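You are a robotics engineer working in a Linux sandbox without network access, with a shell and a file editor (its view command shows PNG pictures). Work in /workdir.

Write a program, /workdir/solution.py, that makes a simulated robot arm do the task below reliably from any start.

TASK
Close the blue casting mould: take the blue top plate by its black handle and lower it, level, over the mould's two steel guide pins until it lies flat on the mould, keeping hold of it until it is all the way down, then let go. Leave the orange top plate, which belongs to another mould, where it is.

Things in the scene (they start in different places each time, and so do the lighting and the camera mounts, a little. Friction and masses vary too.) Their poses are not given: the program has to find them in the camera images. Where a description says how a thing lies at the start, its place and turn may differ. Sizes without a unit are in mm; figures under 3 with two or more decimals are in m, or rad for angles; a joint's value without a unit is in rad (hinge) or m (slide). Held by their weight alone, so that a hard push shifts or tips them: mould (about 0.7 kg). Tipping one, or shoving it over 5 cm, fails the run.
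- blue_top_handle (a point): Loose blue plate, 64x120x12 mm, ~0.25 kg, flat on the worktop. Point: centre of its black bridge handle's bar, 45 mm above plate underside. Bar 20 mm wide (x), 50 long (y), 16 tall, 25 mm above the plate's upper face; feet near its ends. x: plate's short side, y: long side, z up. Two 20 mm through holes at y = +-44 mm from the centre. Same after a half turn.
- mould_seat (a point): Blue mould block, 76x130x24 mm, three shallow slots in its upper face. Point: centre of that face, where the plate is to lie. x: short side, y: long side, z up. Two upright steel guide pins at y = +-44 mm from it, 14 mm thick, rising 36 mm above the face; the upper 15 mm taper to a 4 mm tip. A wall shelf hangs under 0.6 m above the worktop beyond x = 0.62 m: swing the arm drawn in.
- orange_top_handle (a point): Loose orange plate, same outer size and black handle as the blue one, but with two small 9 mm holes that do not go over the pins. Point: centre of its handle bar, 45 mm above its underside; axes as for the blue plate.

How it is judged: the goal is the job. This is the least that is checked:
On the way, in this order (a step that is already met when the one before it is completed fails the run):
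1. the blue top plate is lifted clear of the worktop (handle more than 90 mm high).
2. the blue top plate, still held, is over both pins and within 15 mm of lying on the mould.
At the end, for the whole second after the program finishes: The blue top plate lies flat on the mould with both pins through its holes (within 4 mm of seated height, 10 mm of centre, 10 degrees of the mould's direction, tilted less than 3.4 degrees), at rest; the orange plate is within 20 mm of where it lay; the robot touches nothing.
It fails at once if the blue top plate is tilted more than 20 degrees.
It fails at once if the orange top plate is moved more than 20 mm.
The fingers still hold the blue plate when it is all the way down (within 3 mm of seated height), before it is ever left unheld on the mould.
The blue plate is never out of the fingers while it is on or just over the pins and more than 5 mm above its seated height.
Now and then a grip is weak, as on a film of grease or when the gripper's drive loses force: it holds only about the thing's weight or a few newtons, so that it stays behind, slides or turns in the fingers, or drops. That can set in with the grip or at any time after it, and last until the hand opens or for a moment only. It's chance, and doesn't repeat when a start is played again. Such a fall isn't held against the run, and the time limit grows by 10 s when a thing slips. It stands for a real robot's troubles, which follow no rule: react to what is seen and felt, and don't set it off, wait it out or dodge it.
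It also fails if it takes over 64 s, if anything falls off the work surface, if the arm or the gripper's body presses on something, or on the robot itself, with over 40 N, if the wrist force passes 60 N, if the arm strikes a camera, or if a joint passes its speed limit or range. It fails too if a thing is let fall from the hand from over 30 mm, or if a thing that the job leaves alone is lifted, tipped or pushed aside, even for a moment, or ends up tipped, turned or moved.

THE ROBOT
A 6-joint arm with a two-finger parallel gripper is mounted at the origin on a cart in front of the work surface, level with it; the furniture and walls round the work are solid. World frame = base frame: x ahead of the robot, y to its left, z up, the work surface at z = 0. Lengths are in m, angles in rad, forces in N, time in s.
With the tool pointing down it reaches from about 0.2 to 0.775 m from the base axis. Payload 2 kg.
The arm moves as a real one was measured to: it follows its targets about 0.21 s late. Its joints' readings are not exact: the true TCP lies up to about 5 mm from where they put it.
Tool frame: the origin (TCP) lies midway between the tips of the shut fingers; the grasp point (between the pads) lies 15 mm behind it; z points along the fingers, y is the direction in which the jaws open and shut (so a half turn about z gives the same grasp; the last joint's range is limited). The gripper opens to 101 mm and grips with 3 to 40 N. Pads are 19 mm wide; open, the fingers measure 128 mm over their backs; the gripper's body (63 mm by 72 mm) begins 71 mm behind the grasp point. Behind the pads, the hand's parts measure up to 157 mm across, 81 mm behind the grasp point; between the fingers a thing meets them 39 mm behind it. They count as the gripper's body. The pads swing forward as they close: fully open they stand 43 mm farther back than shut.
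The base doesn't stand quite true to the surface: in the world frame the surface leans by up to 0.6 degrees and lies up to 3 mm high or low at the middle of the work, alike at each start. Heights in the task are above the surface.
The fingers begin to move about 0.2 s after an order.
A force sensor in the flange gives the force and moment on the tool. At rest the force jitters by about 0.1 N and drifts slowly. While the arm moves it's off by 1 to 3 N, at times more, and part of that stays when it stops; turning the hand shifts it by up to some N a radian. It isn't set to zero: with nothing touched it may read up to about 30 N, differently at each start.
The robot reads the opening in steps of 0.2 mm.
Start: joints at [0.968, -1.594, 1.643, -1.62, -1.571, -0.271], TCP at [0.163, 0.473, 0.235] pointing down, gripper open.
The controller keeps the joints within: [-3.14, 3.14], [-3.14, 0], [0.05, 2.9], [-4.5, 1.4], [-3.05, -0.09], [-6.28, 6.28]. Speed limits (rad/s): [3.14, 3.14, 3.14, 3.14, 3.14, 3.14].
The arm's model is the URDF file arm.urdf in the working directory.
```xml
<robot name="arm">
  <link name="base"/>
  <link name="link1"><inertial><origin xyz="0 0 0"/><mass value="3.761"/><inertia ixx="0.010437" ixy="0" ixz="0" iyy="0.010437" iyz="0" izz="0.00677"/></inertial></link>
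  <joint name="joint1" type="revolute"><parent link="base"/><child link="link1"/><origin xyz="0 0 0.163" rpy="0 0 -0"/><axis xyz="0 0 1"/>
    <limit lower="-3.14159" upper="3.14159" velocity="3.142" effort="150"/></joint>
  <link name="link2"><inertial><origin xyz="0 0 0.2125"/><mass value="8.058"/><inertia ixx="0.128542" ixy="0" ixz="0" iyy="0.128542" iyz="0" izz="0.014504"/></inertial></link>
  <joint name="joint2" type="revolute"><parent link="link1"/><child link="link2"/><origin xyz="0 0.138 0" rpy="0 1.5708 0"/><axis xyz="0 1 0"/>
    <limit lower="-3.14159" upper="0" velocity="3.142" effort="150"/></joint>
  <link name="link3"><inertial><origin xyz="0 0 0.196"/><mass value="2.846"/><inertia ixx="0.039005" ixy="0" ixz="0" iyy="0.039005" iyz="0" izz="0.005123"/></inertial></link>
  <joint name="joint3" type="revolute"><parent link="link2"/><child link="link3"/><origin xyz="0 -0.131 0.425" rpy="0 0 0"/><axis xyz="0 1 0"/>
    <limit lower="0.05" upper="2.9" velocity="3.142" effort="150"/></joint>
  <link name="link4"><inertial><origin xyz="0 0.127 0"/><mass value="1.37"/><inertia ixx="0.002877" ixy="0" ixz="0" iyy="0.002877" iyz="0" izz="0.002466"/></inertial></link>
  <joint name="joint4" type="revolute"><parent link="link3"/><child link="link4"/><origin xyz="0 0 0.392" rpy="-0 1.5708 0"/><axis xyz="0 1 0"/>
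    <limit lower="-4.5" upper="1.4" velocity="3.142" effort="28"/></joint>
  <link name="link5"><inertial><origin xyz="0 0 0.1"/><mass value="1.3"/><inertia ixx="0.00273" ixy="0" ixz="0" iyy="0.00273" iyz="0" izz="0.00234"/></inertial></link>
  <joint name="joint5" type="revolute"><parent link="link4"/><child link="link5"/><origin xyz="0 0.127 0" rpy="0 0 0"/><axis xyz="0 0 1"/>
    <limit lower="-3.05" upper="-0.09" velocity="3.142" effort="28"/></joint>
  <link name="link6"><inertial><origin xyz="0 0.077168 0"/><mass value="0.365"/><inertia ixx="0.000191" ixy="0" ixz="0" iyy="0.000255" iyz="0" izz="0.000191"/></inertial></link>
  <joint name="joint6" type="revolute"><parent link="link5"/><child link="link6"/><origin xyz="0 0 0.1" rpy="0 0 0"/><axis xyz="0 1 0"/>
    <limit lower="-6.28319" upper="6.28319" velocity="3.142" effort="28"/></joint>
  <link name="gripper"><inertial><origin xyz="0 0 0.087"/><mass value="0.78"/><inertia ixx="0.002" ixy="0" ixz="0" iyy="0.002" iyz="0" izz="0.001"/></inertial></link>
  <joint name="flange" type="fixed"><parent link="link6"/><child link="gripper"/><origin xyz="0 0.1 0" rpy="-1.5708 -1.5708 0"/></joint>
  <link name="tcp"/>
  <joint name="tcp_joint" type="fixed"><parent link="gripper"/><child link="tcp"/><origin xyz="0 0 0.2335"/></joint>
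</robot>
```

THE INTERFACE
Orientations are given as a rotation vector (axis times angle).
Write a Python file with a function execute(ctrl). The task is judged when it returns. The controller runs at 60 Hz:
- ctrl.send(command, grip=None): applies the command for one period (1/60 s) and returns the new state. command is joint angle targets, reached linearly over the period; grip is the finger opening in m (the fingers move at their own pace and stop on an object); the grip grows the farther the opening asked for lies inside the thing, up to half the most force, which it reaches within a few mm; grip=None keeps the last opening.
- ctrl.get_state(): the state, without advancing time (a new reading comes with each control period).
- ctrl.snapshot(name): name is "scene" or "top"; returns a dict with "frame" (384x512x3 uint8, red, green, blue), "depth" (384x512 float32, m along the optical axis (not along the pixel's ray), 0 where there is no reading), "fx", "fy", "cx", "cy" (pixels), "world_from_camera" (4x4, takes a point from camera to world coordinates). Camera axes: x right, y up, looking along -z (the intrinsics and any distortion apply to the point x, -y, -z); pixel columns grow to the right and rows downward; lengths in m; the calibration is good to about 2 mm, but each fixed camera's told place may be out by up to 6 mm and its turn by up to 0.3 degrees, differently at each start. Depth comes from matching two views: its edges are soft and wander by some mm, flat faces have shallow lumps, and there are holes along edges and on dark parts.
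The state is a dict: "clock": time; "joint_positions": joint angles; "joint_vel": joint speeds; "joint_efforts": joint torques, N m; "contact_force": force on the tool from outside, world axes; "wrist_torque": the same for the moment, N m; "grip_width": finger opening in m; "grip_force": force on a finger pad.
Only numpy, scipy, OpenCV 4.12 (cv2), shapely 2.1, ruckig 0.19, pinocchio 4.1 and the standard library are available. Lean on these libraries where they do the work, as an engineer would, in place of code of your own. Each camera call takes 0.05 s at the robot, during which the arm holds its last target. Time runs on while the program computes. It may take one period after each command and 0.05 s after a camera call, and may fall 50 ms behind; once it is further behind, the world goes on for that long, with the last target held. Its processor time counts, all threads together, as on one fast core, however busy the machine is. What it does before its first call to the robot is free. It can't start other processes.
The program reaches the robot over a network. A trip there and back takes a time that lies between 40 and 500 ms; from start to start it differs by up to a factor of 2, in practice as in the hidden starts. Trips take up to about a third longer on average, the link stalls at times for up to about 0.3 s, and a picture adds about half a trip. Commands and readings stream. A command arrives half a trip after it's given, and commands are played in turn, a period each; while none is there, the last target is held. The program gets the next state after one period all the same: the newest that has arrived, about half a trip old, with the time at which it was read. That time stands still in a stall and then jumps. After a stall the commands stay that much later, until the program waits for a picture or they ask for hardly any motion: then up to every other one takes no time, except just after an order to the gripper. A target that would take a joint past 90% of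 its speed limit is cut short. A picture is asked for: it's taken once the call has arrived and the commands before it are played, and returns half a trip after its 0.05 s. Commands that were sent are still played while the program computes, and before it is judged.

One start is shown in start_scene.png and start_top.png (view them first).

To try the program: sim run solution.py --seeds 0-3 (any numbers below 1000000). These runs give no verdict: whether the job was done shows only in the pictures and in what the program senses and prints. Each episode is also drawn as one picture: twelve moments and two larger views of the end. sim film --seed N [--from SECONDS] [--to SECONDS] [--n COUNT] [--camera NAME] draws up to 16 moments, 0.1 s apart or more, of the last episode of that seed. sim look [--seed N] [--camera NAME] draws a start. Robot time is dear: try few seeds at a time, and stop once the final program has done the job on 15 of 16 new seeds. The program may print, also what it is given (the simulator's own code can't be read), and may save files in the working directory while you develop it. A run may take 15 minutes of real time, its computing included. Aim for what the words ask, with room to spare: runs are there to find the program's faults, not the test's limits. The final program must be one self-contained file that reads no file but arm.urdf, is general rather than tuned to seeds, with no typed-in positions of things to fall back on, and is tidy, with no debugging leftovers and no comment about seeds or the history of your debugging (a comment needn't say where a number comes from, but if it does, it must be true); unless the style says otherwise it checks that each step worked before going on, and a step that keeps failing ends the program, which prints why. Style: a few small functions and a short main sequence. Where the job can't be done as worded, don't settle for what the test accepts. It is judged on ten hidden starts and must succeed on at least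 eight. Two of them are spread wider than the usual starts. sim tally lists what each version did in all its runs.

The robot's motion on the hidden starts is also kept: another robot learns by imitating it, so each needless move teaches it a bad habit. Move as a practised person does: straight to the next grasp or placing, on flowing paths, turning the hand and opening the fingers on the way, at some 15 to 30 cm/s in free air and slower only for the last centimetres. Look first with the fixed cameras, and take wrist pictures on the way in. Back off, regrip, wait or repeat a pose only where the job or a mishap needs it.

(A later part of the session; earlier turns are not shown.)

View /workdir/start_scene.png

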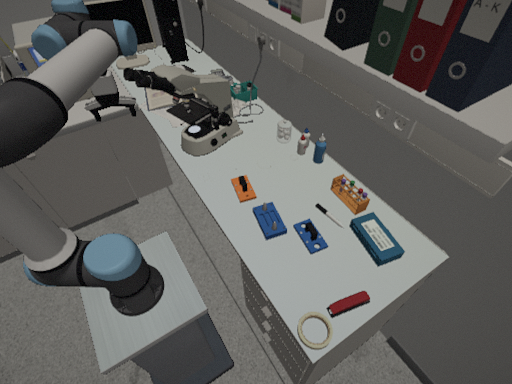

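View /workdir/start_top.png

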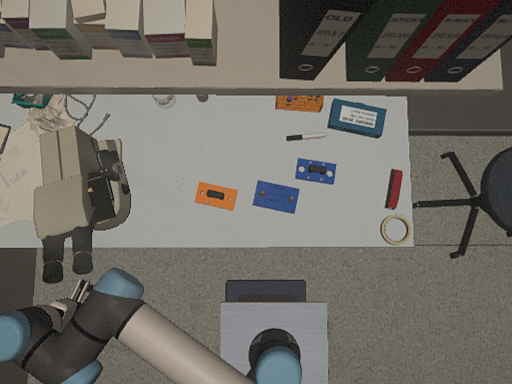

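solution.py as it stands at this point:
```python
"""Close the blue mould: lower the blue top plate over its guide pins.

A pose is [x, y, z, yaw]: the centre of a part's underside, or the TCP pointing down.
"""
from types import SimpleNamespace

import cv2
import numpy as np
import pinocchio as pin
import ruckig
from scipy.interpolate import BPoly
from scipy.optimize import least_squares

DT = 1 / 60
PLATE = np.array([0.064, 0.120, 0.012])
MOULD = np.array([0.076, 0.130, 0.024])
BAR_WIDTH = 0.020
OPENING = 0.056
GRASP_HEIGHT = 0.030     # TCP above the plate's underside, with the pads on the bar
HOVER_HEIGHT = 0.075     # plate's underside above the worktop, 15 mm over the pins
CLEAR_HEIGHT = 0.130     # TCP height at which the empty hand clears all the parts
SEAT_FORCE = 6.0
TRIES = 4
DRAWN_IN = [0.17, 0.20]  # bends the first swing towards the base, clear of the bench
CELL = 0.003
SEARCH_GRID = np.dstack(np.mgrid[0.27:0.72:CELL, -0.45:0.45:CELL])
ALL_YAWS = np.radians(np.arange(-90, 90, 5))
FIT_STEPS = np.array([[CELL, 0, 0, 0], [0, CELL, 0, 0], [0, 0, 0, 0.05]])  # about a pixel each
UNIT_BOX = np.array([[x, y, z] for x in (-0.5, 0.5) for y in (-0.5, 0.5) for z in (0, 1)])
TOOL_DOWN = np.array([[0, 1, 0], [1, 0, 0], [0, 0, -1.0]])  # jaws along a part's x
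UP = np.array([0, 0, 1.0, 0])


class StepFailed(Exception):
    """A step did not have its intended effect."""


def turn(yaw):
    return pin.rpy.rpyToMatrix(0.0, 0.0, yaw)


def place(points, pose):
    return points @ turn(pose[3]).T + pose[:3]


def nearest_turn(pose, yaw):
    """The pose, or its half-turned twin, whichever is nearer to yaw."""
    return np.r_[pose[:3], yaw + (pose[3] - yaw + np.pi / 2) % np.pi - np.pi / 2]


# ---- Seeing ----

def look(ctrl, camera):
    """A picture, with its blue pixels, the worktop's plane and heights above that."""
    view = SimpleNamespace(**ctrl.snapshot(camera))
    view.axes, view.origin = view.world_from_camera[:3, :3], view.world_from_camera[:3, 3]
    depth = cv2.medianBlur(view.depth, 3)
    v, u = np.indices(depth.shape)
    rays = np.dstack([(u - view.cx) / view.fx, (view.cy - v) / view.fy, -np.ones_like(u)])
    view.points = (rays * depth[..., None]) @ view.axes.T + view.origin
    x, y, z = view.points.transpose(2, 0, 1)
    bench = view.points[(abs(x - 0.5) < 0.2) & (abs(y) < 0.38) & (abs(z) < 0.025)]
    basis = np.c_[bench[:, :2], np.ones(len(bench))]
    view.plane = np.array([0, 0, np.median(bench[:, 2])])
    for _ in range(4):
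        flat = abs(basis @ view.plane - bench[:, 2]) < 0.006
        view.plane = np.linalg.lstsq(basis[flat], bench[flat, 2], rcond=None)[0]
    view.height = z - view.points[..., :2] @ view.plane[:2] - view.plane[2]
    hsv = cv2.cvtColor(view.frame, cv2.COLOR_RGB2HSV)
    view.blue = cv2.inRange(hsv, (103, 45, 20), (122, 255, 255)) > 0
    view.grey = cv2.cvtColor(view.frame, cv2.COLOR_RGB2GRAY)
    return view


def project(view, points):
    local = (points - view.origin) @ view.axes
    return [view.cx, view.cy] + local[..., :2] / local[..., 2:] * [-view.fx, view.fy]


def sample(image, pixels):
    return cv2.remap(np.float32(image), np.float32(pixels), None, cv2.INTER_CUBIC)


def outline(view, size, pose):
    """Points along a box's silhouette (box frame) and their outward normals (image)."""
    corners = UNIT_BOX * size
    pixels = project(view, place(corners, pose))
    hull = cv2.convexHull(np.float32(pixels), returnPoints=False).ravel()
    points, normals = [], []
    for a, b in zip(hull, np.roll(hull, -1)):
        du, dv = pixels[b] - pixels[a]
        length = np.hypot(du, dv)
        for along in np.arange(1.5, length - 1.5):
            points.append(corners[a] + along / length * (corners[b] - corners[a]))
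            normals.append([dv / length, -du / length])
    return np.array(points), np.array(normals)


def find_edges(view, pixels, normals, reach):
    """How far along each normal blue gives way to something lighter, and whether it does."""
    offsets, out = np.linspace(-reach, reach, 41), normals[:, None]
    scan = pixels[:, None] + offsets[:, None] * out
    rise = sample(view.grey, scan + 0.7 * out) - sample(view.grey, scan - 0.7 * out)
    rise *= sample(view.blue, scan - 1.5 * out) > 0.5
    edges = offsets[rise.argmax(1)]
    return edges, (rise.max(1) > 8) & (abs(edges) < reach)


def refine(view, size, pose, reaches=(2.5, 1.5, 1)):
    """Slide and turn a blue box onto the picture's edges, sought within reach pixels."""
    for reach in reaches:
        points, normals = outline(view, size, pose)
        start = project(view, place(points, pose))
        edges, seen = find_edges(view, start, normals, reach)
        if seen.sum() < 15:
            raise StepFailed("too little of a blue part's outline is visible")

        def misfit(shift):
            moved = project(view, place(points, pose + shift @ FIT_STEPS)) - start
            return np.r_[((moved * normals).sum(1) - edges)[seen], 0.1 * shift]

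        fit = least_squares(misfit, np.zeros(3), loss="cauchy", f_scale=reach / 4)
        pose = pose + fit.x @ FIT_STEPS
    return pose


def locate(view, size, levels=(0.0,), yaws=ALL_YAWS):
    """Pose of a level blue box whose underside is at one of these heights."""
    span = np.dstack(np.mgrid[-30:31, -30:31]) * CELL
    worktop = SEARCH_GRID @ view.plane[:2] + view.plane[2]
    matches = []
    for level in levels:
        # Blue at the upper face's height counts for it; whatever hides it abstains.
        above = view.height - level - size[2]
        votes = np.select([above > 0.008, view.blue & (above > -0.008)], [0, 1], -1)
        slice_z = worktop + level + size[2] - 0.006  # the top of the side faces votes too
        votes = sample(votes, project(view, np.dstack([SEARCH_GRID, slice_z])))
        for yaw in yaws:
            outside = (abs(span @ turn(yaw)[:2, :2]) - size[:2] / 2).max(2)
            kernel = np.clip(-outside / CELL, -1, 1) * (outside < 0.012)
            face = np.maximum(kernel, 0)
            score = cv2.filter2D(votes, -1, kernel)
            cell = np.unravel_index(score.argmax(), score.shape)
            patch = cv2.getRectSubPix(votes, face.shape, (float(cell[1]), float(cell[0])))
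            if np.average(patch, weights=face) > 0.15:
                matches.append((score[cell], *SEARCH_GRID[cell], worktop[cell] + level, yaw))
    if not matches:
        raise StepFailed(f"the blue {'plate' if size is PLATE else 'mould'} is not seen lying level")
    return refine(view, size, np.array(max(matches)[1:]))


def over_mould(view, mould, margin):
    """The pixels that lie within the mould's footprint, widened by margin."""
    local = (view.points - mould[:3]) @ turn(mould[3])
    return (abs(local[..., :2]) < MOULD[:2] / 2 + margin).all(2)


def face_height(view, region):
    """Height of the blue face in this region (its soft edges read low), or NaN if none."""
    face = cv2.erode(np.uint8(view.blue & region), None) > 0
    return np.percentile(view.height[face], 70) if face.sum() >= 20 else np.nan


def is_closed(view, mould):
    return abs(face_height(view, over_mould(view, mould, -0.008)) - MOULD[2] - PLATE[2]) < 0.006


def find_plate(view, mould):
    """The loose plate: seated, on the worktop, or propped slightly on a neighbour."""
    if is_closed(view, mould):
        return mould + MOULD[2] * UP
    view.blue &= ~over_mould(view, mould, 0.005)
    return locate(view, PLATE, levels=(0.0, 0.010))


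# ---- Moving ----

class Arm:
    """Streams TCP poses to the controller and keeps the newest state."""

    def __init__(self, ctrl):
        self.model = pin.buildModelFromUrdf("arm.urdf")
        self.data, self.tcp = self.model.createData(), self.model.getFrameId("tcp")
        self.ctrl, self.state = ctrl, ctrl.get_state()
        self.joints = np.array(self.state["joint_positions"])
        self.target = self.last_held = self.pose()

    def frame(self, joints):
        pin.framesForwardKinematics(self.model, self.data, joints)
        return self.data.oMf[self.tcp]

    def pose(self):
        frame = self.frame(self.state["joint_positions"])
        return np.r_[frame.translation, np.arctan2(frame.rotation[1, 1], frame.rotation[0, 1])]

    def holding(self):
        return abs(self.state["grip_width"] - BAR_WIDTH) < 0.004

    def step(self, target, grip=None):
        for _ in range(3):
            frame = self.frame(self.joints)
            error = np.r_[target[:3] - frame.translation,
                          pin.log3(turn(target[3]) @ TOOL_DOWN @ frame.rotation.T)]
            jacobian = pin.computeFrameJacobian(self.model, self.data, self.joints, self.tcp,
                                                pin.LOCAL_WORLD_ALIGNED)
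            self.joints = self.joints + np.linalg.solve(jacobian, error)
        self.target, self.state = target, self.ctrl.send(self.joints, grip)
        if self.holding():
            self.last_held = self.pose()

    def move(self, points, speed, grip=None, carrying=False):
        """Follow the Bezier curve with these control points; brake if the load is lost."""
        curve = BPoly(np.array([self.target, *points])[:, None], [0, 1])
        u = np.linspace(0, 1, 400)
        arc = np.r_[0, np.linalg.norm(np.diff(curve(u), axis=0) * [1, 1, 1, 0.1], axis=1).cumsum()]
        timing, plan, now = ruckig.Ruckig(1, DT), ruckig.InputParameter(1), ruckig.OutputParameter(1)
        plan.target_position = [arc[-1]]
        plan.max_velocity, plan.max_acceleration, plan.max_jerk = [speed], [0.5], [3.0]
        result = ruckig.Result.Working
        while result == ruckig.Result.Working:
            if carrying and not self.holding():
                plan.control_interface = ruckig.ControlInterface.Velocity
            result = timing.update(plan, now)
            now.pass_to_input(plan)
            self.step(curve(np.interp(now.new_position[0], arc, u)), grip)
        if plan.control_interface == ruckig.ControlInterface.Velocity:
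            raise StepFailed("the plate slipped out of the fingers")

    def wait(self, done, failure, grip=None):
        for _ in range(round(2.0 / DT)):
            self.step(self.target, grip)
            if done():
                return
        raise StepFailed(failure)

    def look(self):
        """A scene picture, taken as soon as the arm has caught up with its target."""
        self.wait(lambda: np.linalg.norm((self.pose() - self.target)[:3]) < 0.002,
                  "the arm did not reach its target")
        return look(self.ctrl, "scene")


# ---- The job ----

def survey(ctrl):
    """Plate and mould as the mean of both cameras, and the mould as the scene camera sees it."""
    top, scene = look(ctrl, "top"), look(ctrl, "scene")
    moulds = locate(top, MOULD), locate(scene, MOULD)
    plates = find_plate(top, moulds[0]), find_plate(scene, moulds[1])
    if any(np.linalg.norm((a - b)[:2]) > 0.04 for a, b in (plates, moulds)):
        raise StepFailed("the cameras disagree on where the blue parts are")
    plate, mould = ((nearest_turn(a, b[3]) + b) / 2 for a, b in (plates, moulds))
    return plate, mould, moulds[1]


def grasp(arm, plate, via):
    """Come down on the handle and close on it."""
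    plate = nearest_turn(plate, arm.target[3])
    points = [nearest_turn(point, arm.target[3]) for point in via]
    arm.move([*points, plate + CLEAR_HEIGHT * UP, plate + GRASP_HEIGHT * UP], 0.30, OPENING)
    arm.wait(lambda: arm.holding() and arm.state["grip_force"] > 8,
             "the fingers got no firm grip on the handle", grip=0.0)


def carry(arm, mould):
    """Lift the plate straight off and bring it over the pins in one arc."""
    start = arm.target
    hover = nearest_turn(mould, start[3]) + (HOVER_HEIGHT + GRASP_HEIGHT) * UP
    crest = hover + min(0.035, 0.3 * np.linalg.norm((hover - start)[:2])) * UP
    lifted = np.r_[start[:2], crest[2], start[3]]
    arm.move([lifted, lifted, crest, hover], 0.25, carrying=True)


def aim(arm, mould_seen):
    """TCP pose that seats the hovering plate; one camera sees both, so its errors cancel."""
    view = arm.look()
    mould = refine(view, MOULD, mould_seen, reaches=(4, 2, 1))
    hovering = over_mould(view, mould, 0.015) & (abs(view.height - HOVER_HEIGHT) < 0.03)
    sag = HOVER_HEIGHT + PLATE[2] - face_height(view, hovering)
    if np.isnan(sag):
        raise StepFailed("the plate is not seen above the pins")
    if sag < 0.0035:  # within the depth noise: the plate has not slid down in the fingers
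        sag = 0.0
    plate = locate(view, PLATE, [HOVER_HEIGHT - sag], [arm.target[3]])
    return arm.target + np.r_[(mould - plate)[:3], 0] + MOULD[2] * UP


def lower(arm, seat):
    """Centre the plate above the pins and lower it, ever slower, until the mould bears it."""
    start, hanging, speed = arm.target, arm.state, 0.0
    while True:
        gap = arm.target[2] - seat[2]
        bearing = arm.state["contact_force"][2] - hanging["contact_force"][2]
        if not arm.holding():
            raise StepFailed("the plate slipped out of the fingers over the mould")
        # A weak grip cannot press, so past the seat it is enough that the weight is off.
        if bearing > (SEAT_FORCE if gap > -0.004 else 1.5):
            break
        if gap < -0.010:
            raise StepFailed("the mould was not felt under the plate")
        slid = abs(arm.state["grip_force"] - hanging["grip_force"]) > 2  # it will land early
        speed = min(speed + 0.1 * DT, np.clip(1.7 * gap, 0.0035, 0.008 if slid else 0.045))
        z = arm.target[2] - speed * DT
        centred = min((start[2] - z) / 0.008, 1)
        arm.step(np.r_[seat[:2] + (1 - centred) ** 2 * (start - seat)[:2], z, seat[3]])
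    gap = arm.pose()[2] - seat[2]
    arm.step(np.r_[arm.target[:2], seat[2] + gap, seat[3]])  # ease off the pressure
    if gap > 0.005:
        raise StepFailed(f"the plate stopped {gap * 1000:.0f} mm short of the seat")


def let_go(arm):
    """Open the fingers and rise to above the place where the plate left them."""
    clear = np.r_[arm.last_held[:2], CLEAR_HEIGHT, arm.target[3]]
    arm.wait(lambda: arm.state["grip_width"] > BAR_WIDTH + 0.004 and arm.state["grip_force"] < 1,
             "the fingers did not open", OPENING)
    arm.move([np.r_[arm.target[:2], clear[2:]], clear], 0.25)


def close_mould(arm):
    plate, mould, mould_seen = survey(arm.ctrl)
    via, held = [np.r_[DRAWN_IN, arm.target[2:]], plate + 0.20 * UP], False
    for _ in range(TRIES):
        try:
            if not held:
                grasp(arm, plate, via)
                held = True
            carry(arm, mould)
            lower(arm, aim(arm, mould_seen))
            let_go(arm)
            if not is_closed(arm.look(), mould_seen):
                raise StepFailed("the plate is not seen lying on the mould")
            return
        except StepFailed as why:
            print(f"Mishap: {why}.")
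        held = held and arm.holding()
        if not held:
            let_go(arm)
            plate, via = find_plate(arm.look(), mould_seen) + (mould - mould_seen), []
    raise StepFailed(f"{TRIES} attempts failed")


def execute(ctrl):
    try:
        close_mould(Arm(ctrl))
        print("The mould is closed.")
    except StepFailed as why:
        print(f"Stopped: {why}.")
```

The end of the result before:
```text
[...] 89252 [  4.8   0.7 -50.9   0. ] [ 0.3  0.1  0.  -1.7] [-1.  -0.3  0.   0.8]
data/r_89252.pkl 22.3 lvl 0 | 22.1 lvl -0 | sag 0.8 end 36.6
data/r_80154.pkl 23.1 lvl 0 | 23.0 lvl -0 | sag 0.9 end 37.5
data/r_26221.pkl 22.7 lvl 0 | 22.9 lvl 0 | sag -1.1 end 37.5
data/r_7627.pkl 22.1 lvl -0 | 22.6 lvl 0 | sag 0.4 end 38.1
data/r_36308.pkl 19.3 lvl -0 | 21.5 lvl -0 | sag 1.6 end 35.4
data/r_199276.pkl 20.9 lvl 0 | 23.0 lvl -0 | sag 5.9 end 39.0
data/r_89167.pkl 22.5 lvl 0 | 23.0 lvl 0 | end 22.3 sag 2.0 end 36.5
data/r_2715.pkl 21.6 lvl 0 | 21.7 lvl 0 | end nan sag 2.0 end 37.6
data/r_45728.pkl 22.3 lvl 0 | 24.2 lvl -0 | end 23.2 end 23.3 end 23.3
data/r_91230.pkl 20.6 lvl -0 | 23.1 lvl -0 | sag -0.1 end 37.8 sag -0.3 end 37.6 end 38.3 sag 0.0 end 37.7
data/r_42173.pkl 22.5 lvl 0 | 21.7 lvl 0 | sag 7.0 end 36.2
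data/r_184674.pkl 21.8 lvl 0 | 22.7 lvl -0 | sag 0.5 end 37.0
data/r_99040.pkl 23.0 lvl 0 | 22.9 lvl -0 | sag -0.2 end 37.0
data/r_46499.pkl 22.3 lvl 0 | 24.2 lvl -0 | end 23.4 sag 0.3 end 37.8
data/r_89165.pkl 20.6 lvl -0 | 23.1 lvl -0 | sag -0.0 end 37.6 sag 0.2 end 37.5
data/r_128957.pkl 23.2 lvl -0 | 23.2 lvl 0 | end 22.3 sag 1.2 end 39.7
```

```bash
cd /workdir; sed -i 's/ - MOULD\[2\] - PLATE\[2\]) < 0.006/ - MOULD[2] - PLATE[2]) < 0.008/' solution.py; cat solution.py; sim run solution.py --seeds 100-107 | grep -v drawn
```

```text
"""Close the blue mould: lower the blue top plate over its guide pins.

A pose is [x, y, z, yaw]: the centre of a part's underside, or the TCP pointing down.
"""
from types import SimpleNamespace

import cv2
import numpy as np
import pinocchio as pin
import ruckig
from scipy.interpolate import BPoly
from scipy.optimize import least_squares

DT = 1 / 60
PLATE = np.array([0.064, 0.120, 0.012])
MOULD = np.array([0.076, 0.130, 0.024])
BAR_WIDTH = 0.020
OPENING = 0.056
GRASP_HEIGHT = 0.030     # TCP above the plate's underside, with the pads on the bar
HOVER_HEIGHT = 0.075     # plate's underside above the worktop, 15 mm over the pins
CLEAR_HEIGHT = 0.130     # TCP height at which the empty hand clears all the parts
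SEAT_FORCE = 6.0
TRIES = 4
DRAWN_IN = [0.17, 0.20]  # bends the first swing towards the base, clear of the bench
CELL = 0.003
SEARCH_GRID = np.dstack(np.mgrid[0.27:0.72:CELL, -0.45:0.45:CELL])
ALL_YAWS = np.radians(np.arange(-90, 90, 5))
FIT_STEPS = np.array([[CELL, 0, 0, 0], [0, CELL, 0, 0], [0, 0, 0, 0.05]])  # about a pixel each
UNIT_BOX = np.array([[x, y, z] for x in (-0.5, 0.5) for y in (-0.5, 0.5) for z in (0, 1)])
TOOL_DOWN = np.array([[0, 1, 0], [1, 0, 0], [0, 0, -1.0]])  # jaws along a part's x
UP = np.array([0, 0, 1.0, 0])


class StepFailed(Exception):
    """A step did not have its intended effect."""


def turn(yaw):
    return pin.rpy.rpyToMatrix(0.0, 0.0, yaw)


def place(points, pose):
    return points @ turn(pose[3]).T + pose[:3]


def nearest_turn(pose, yaw):
    """The pose, or its half-turned twin, whichever is nearer to yaw."""
    return np.r_[pose[:3], yaw + (pose[3] - yaw + np.pi / 2) % np.pi - np.pi / 2]


# ---- Seeing ----

def look(ctrl, camera):
    """A picture, with its blue pixels, the worktop's plane and heights above that."""
    view = SimpleNamespace(**ctrl.snapshot(camera))
    view.axes, view.origin = view.world_from_camera[:3, :3], view.world_from_camera[:3, 3]
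    depth = cv2.medianBlur(view.depth, 3)
    v, u = np.indices(depth.shape)
    rays = np.dstack([(u - view.cx) / view.fx, (view.cy - v) / view.fy, -np.ones_like(u)])
    view.points = (rays * depth[..., None]) @ view.axes.T + view.origin
    x, y, z = view.points.transpose(2, 0, 1)
    bench = view.points[(abs(x - 0.5) < 0.2) & (abs(y) < 0.38) & (abs(z) < 0.025)]
    basis = np.c_[bench[:, :2], np.ones(len(bench))]
    view.plane = np.array([0, 0, np.median(bench[:, 2])])
    for _ in range(4):
        flat = abs(basis @ view.plane - bench[:, 2]) < 0.006
        view.plane = np.linalg.lstsq(basis[flat], bench[flat, 2], rcond=None)[0]
    view.height = z - view.points[..., :2] @ view.plane[:2] - view.plane[2]
    hsv = cv2.cvtColor(view.frame, cv2.COLOR_RGB2HSV)
    view.blue = cv2.inRange(hsv, (103, 45, 20), (122, 255, 255)) > 0
    view.grey = cv2.cvtColor(view.frame, cv2.COLOR_RGB2GRAY)
    return view


def project(view, points):
    local = (points - view.origin) @ view.axes
    return [view.cx, view.cy] + local[..., :2] / local[..., 2:] * [-view.fx, view.fy]


def sample(image, pixels):
    return cv2.remap(np.float32(image), np.float32(pixels), None, cv2.INTER_CUBIC)


def outline(view, size, pose):
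    """Points along a box's silhouette (box frame) and their outward normals (image)."""
    corners = UNIT_BOX * size
    pixels = project(view, place(corners, pose))
    hull = cv2.convexHull(np.float32(pixels), returnPoints=False).ravel()
    points, normals = [], []
    for a, b in zip(hull, np.roll(hull, -1)):
        du, dv = pixels[b] - pixels[a]
        length = np.hypot(du, dv)
        for along in np.arange(1.5, length - 1.5):
            points.append(corners[a] + along / length * (corners[b] - corners[a]))
            normals.append([dv / length, -du / length])
    return np.array(points), np.array(normals)


def find_edges(view, pixels, normals, reach):
    """How far along each normal blue gives way to something lighter, and whether it does."""
    offsets, out = np.linspace(-reach, reach, 41), normals[:, None]
    scan = pixels[:, None] + offsets[:, None] * out
    rise = sample(view.grey, scan + 0.7 * out) - sample(view.grey, scan - 0.7 * out)
    rise *= sample(view.blue, scan - 1.5 * out) > 0.5
    edges = offsets[rise.argmax(1)]
    return edges, (rise.max(1) > 8) & (abs(edges) < reach)


def refine(view, size, pose, reaches=(2.5, 1.5, 1)):
    """Slide and turn a blue box onto the picture's edges, sought within reach pixels."""
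    for reach in reaches:
        points, normals = outline(view, size, pose)
        start = project(view, place(points, pose))
        edges, seen = find_edges(view, start, normals, reach)
        if seen.sum() < 15:
            raise StepFailed("too little of a blue part's outline is visible")

        def misfit(shift):
            moved = project(view, place(points, pose + shift @ FIT_STEPS)) - start
            return np.r_[((moved * normals).sum(1) - edges)[seen], 0.1 * shift]

        fit = least_squares(misfit, np.zeros(3), loss="cauchy", f_scale=reach / 4)
        pose = pose + fit.x @ FIT_STEPS
    return pose


def locate(view, size, levels=(0.0,), yaws=ALL_YAWS):
    """Pose of a level blue box whose underside is at one of these heights."""
    span = np.dstack(np.mgrid[-30:31, -30:31]) * CELL
    worktop = SEARCH_GRID @ view.plane[:2] + view.plane[2]
    matches = []
    for level in levels:
        # Blue at the upper face's height counts for it; whatever hides it abstains.
        above = view.height - level - size[2]
        votes = np.select([above > 0.008, view.blue & (above > -0.008)], [0, 1], -1)
        slice_z = worktop + level + size[2] - 0.006  # the top of the side faces votes too
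        votes = sample(votes, project(view, np.dstack([SEARCH_GRID, slice_z])))
        for yaw in yaws:
            outside = (abs(span @ turn(yaw)[:2, :2]) - size[:2] / 2).max(2)
            kernel = np.clip(-outside / CELL, -1, 1) * (outside < 0.012)
            face = np.maximum(kernel, 0)
            score = cv2.filter2D(votes, -1, kernel)
            cell = np.unravel_index(score.argmax(), score.shape)
            patch = cv2.getRectSubPix(votes, face.shape, (float(cell[1]), float(cell[0])))
            if np.average(patch, weights=face) > 0.15:
                matches.append((score[cell], *SEARCH_GRID[cell], worktop[cell] + level, yaw))
    if not matches:
        raise StepFailed(f"the blue {'plate' if size is PLATE else 'mould'} is not seen lying level")
    return refine(view, size, np.array(max(matches)[1:]))


def over_mould(view, mould, margin):
    """The pixels that lie within the mould's footprint, widened by margin."""
    local = (view.points - mould[:3]) @ turn(mould[3])
    return (abs(local[..., :2]) < MOULD[:2] / 2 + margin).all(2)


def face_height(view, region):
    """Height of the blue face in this region (its soft edges read low), or NaN if none."""
    face = cv2.erode(np.uint8(view.blue & region), None) > 0
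    return np.percentile(view.height[face], 70) if face.sum() >= 20 else np.nan


def is_closed(view, mould):
    return abs(face_height(view, over_mould(view, mould, -0.008)) - MOULD[2] - PLATE[2]) < 0.008


def find_plate(view, mould):
    """The loose plate: seated, on the worktop, or propped slightly on a neighbour."""
    if is_closed(view, mould):
        return mould + MOULD[2] * UP
    view.blue &= ~over_mould(view, mould, 0.005)
    return locate(view, PLATE, levels=(0.0, 0.010))


# ---- Moving ----

class Arm:
    """Streams TCP poses to the controller and keeps the newest state."""

    def __init__(self, ctrl):
        self.model = pin.buildModelFromUrdf("arm.urdf")
        self.data, self.tcp = self.model.createData(), self.model.getFrameId("tcp")
        self.ctrl, self.state = ctrl, ctrl.get_state()
        self.joints = np.array(self.state["joint_positions"])
        self.target = self.last_held = self.pose()

    def frame(self, joints):
        pin.framesForwardKinematics(self.model, self.data, joints)
        return self.data.oMf[self.tcp]

    def pose(self):
        frame = self.frame(self.state["joint_positions"])
        return np.r_[frame.translation, np.arctan2(frame.rotation[1, 1], frame.rotation[0, 1])]

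    def holding(self):
        return abs(self.state["grip_width"] - BAR_WIDTH) < 0.004

    def step(self, target, grip=None):
        for _ in range(3):
            frame = self.frame(self.joints)
            error = np.r_[target[:3] - frame.translation,
                          pin.log3(turn(target[3]) @ TOOL_DOWN @ frame.rotation.T)]
            jacobian = pin.computeFrameJacobian(self.model, self.data, self.joints, self.tcp,
                                                pin.LOCAL_WORLD_ALIGNED)
            self.joints = self.joints + np.linalg.solve(jacobian, error)
        self.target, self.state = target, self.ctrl.send(self.joints, grip)
        if self.holding():
            self.last_held = self.pose()

    def move(self, points, speed, grip=None, carrying=False):
        """Follow the Bezier curve with these control points; brake if the load is lost."""
        curve = BPoly(np.array([self.target, *points])[:, None], [0, 1])
        u = np.linspace(0, 1, 400)
        arc = np.r_[0, np.linalg.norm(np.diff(curve(u), axis=0) * [1, 1, 1, 0.1], axis=1).cumsum()]
        timing, plan, now = ruckig.Ruckig(1, DT), ruckig.InputParameter(1), ruckig.OutputParameter(1)
        plan.target_position = [arc[-1]]
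        plan.max_velocity, plan.max_acceleration, plan.max_jerk = [speed], [0.5], [3.0]
        result = ruckig.Result.Working
        while result == ruckig.Result.Working:
            if carrying and not self.holding():
                plan.control_interface = ruckig.ControlInterface.Velocity
            result = timing.update(plan, now)
            now.pass_to_input(plan)
            self.step(curve(np.interp(now.new_position[0], arc, u)), grip)
        if plan.control_interface == ruckig.ControlInterface.Velocity:
            raise StepFailed("the plate slipped out of the fingers")

    def wait(self, done, failure, grip=None):
        for _ in range(round(2.0 / DT)):
            self.step(self.target, grip)
            if done():
                return
        raise StepFailed(failure)

    def look(self):
        """A scene picture, taken as soon as the arm has caught up with its target."""
        self.wait(lambda: np.linalg.norm((self.pose() - self.target)[:3]) < 0.002,
                  "the arm did not reach its target")
        return look(self.ctrl, "scene")


# ---- The job ----

def survey(ctrl):
    """Plate and mould as the mean of both cameras, and the mould as the scene camera sees it."""
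    top, scene = look(ctrl, "top"), look(ctrl, "scene")
    moulds = locate(top, MOULD), locate(scene, MOULD)
    plates = find_plate(top, moulds[0]), find_plate(scene, moulds[1])
    if any(np.linalg.norm((a - b)[:2]) > 0.04 for a, b in (plates, moulds)):
        raise StepFailed("the cameras disagree on where the blue parts are")
    plate, mould = ((nearest_turn(a, b[3]) + b) / 2 for a, b in (plates, moulds))
    return plate, mould, moulds[1]


def grasp(arm, plate, via):
    """Come down on the handle and close on it."""
    plate = nearest_turn(plate, arm.target[3])
    points = [nearest_turn(point, arm.target[3]) for point in via]
    arm.move([*points, plate + CLEAR_HEIGHT * UP, plate + GRASP_HEIGHT * UP], 0.30, OPENING)
    arm.wait(lambda: arm.holding() and arm.state["grip_force"] > 8,
             "the fingers got no firm grip on the handle", grip=0.0)


def carry(arm, mould):
    """Lift the plate straight off and bring it over the pins in one arc."""
    start = arm.target
    hover = nearest_turn(mould, start[3]) + (HOVER_HEIGHT + GRASP_HEIGHT) * UP
    crest = hover + min(0.035, 0.3 * np.linalg.norm((hover - start)[:2])) * UP
    lifted = np.r_[start[:2], crest[2], start[3]]
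    arm.move([lifted, lifted, crest, hover], 0.25, carrying=True)


def aim(arm, mould_seen):
    """TCP pose that seats the hovering plate; one camera sees both, so its errors cancel."""
    view = arm.look()
    mould = refine(view, MOULD, mould_seen, reaches=(4, 2, 1))
    hovering = over_mould(view, mould, 0.015) & (abs(view.height - HOVER_HEIGHT) < 0.03)
    sag = HOVER_HEIGHT + PLATE[2] - face_height(view, hovering)
    if np.isnan(sag):
        raise StepFailed("the plate is not seen above the pins")
    if sag < 0.0035:  # within the depth noise: the plate has not slid down in the fingers
        sag = 0.0
    plate = locate(view, PLATE, [HOVER_HEIGHT - sag], [arm.target[3]])
    return arm.target + np.r_[(mould - plate)[:3], 0] + MOULD[2] * UP


def lower(arm, seat):
    """Centre the plate above the pins and lower it, ever slower, until the mould bears it."""
    start, hanging, speed = arm.target, arm.state, 0.0
    while True:
        gap = arm.target[2] - seat[2]
        bearing = arm.state["contact_force"][2] - hanging["contact_force"][2]
        if not arm.holding():
            raise StepFailed("the plate slipped out of the fingers over the mould")
        # A weak grip cannot press, so past the seat it is enough that the weight is off.
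        if bearing > (SEAT_FORCE if gap > -0.004 else 1.5):
            break
        if gap < -0.010:
            raise StepFailed("the mould was not felt under the plate")
        slid = abs(arm.state["grip_force"] - hanging["grip_force"]) > 2  # it will land early
        speed = min(speed + 0.1 * DT, np.clip(1.7 * gap, 0.0035, 0.008 if slid else 0.045))
        z = arm.target[2] - speed * DT
        centred = min((start[2] - z) / 0.008, 1)
        arm.step(np.r_[seat[:2] + (1 - centred) ** 2 * (start - seat)[:2], z, seat[3]])
    gap = arm.pose()[2] - seat[2]
    arm.step(np.r_[arm.target[:2], seat[2] + gap, seat[3]])  # ease off the pressure
    if gap > 0.005:
        raise StepFailed(f"the plate stopped {gap * 1000:.0f} mm short of the seat")


def let_go(arm):
    """Open the fingers and rise to above the place where the plate left them."""
    clear = np.r_[arm.last_held[:2], CLEAR_HEIGHT, arm.target[3]]
    arm.wait(lambda: arm.state["grip_width"] > BAR_WIDTH + 0.004 and arm.state["grip_force"] < 1,
             "the fingers did not open", OPENING)
    arm.move([np.r_[arm.target[:2], clear[2:]], clear], 0.25)


def close_mould(arm):
    plate, mould, mould_seen = survey(arm.ctrl)
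    via, held = [np.r_[DRAWN_IN, arm.target[2:]], plate + 0.20 * UP], False
    for _ in range(TRIES):
        try:
            if not held:
                grasp(arm, plate, via)
                held = True
            carry(arm, mould)
            lower(arm, aim(arm, mould_seen))
            let_go(arm)
            if not is_closed(arm.look(), mould_seen):
                raise StepFailed("the plate is not seen lying on the mould")
            return
        except StepFailed as why:
            print(f"Mishap: {why}.")
        held = held and arm.holding()
        if not held:
            let_go(arm)
            plate, via = find_plate(arm.look(), mould_seen) + (mould - mould_seen), []
    raise StepFailed(f"{TRIES} attempts failed")


def execute(ctrl):
    try:
        close_mould(Arm(ctrl))
        print("The mould is closed.")
    except StepFailed as why:
        print(f"Stopped: {why}.")
seed 100: ran (15.23 s, 0.53 s of it while the program computed)
  peaks (forces smoothed over 0.04 s; joint_speed as a share of its limit): {'wrist_N': 10.71, 'joint_speed': 0.47}
  printed:
    The mould is closed.
seed 101: ran (13.92 s, 0.53 s of it while the program computed)
  peaks (forces smoothed over 0.04 s; joint_speed as a share of its limit): {'wrist_N': 26.58, 'joint_speed': 0.33}
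  printed:
    The mould is closed.
seed 102: ran (14.66 s, 0.53 s of it while the program computed)
  peaks (forces smoothed over 0.04 s; joint_speed as a share of its limit): {'wrist_N': 18.25, 'joint_speed': 0.34}
  printed:
    The mould is closed.
seed 103: ran (13.54 s, 0.52 s of it while the program computed)
  peaks (forces smoothed over 0.04 s; joint_speed as a share of its limit): {'wrist_N': 10.7, 'joint_speed': 0.34}
  printed:
    The mould is closed.
seed 104: ran (14.25 s, 0.49 s of it while the program computed)
  peaks (forces smoothed over 0.04 s; joint_speed as a share of its limit): {'wrist_N': 17.08, 'joint_speed': 0.39}
  printed:
    The mould is closed.
seed 105: ran (12.28 s, 0.5 s of it while the program computed)
  peaks (forces smoothed over 0.04 s; joint_speed as a share of its limit): {'wrist_N': 10.33, 'joint_speed': 0.33}
  printed:
    The mould is closed.
seed 106: ran (14.94 s, 0.52 s of it while the program computed)
  peaks (forces smoothed over 0.04 s; joint_speed as a share of its limit): {'wrist_N': 20.44, 'joint_speed': 0.4}
  printed:
    The mould is closed.
seed 107: ran (13.91 s, 0.5 s of it while the program computed)
  peaks (forces smoothed over 0.04 s; joint_speed as a share of its limit): {'wrist_N': 16.42, 'joint_speed': 0.46}
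  printed:
    The mould is closed.
8 run
```

```bash
cd /workdir; sim run solution.py --seeds 108-115 | grep -v "drawn\|printed"; python3 - <<'E'
import cv2,numpy as np,glob
T=[]
for i in range(100,116):
    im=cv2.imread(sorted(glob.glob(f'pics/film_*_{i}.png'))[-1])[810:1040,790:1030];im=cv2.resize(im,None,fx=1.7,fy=1.7,interpolation=cv2.INTER_CUBIC);cv2.putText(im,str(i),(5,380),0,.8,(0,0,255),2);T.append(im)
cv2.imwrite('z.png',np.vstack([np.hstack(T[i:i+4]) for i in range(0,16,4)]))
E
sim tally
```

View /workdir/z.png

```text
seed 108: ran (14.16 s, 0.51 s of it while the program computed)
  peaks (forces smoothed over 0.04 s; joint_speed as a share of its limit): {'wrist_N': 18.86, 'joint_speed': 0.39}
    The mould is closed.
seed 109: ran (14.74 s, 0.5 s of it while the program computed)
  peaks (forces smoothed over 0.04 s; joint_speed as a share of its limit): {'wrist_N': 23.49, 'joint_speed': 0.32}
    The mould is closed.
seed 110: ran (13.62 s, 0.5 s of it while the program computed)
  peaks (forces smoothed over 0.04 s; joint_speed as a share of its limit): {'wrist_N': 6.18, 'joint_speed': 0.42}
    The mould is closed.
seed 111: ran (14.43 s, 0.49 s of it while the program computed)
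  peaks (forces smoothed over 0.04 s; joint_speed as a share of its limit): {'wrist_N': 17.91, 'joint_speed': 0.42}
    The mould is closed.
seed 112: ran (15.12 s, 0.55 s of it while the program computed)
  peaks (forces smoothed over 0.04 s; joint_speed as a share of its limit): {'wrist_N': 14.05, 'joint_speed': 0.36}
    The mould is closed.
seed 113: ran (14.47 s, 0.49 s of it while the program computed)
  peaks (forces smoothed over 0.04 s; joint_speed as a share of its limit): {'wrist_N': 14.61, 'joint_speed': 0.3}
    The mould is closed.
seed 114: ran (13.02 s, 0.51 s of it while the program computed)
  peaks (forces smoothed over 0.04 s; joint_speed as a share of its limit): {'wrist_N': 13.76, 'joint_speed': 0.34}
    The mould is closed.
seed 115: ran (13.7 s, 0.5 s of it while the program computed)
  peaks (forces smoothed over 0.04 s; joint_speed as a share of its limit): {'wrist_N': 14.51, 'joint_speed': 0.36}
    The mould is closed.
8 run
version 1, cap.py: 6 runs, on seeds 0-5; peak wrist force 0 N, highest fall 0 mm, largest shift of a thing to be left alone 0 mm
version 2, ex.py: 2 runs, on seeds 0,4; peak wrist force 49 N, highest fall 0 mm, largest shift of a thing to be left alone 0 mm
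version 3, dev.py: 6 runs, on seeds 0-5; peak wrist force 17 N, highest fall 0 mm, largest shift of a thing to be left alone 0 mm
version 4, dev_inject.py: 1 runs, on seeds 6; peak wrist force 23 N, highest fall 0 mm, largest shift of a thing to be left alone 0 mm
version 5, dev_inject.py: 2 runs, on seeds 7-8; peak wrist force 16 N, highest fall 64 mm, largest shift of a thing to be left alone 1 mm
version 6, dev_inject.py: 1 runs, on seeds 9; peak wrist force 13 N, highest fall 21 mm, largest shift of a thing to be left alone 0 mm
version 7, dev.py: 3 runs, on seeds 13,16,31; peak wrist force 25 N, highest fall 0 mm, largest shift of a thing to be left alone 0 mm
version 8, dev_inject.py: 1 runs, on seeds 7; peak wrist force 17 N, highest fall 24 mm, largest shift of a thing to be left alone 0 mm
version 9, dev_inject.py: 1 runs, on seeds 9; peak wrist force 13 N, highest fall 16 mm, largest shift of a thing to be left alone 0 mm
version 10, dev_inject.py: 1 runs, on seeds 29; peak wrist force 17 N, highest fall 29 mm, largest shift of a thing to be left alone 0 mm
version 11, solution.py as it stands: 16 runs, on seeds 100-115; peak wrist force 27 N, highest fall 0 mm, largest shift of a thing to be left alone 0 mm
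```

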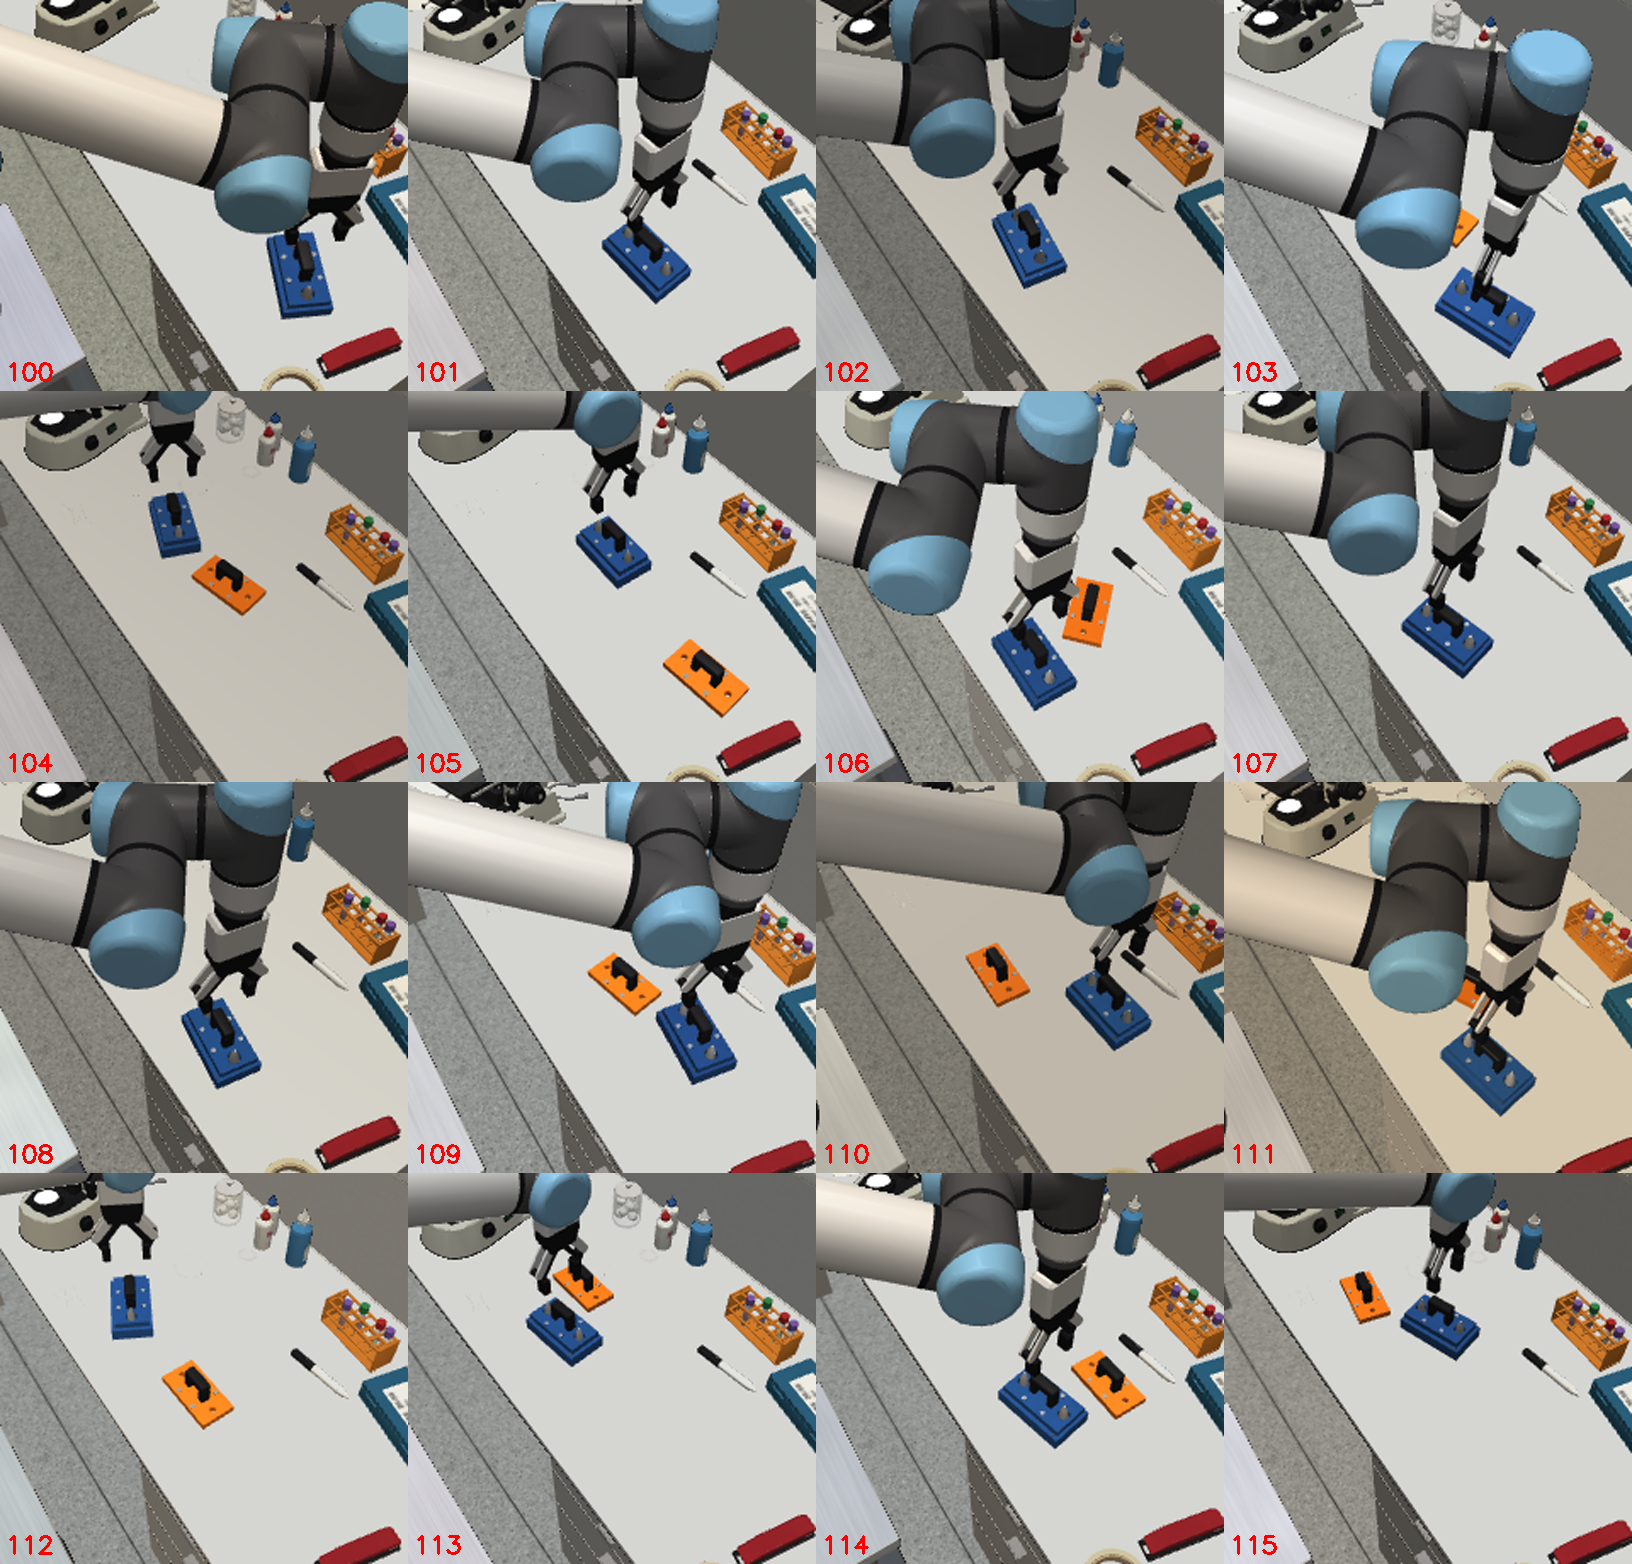

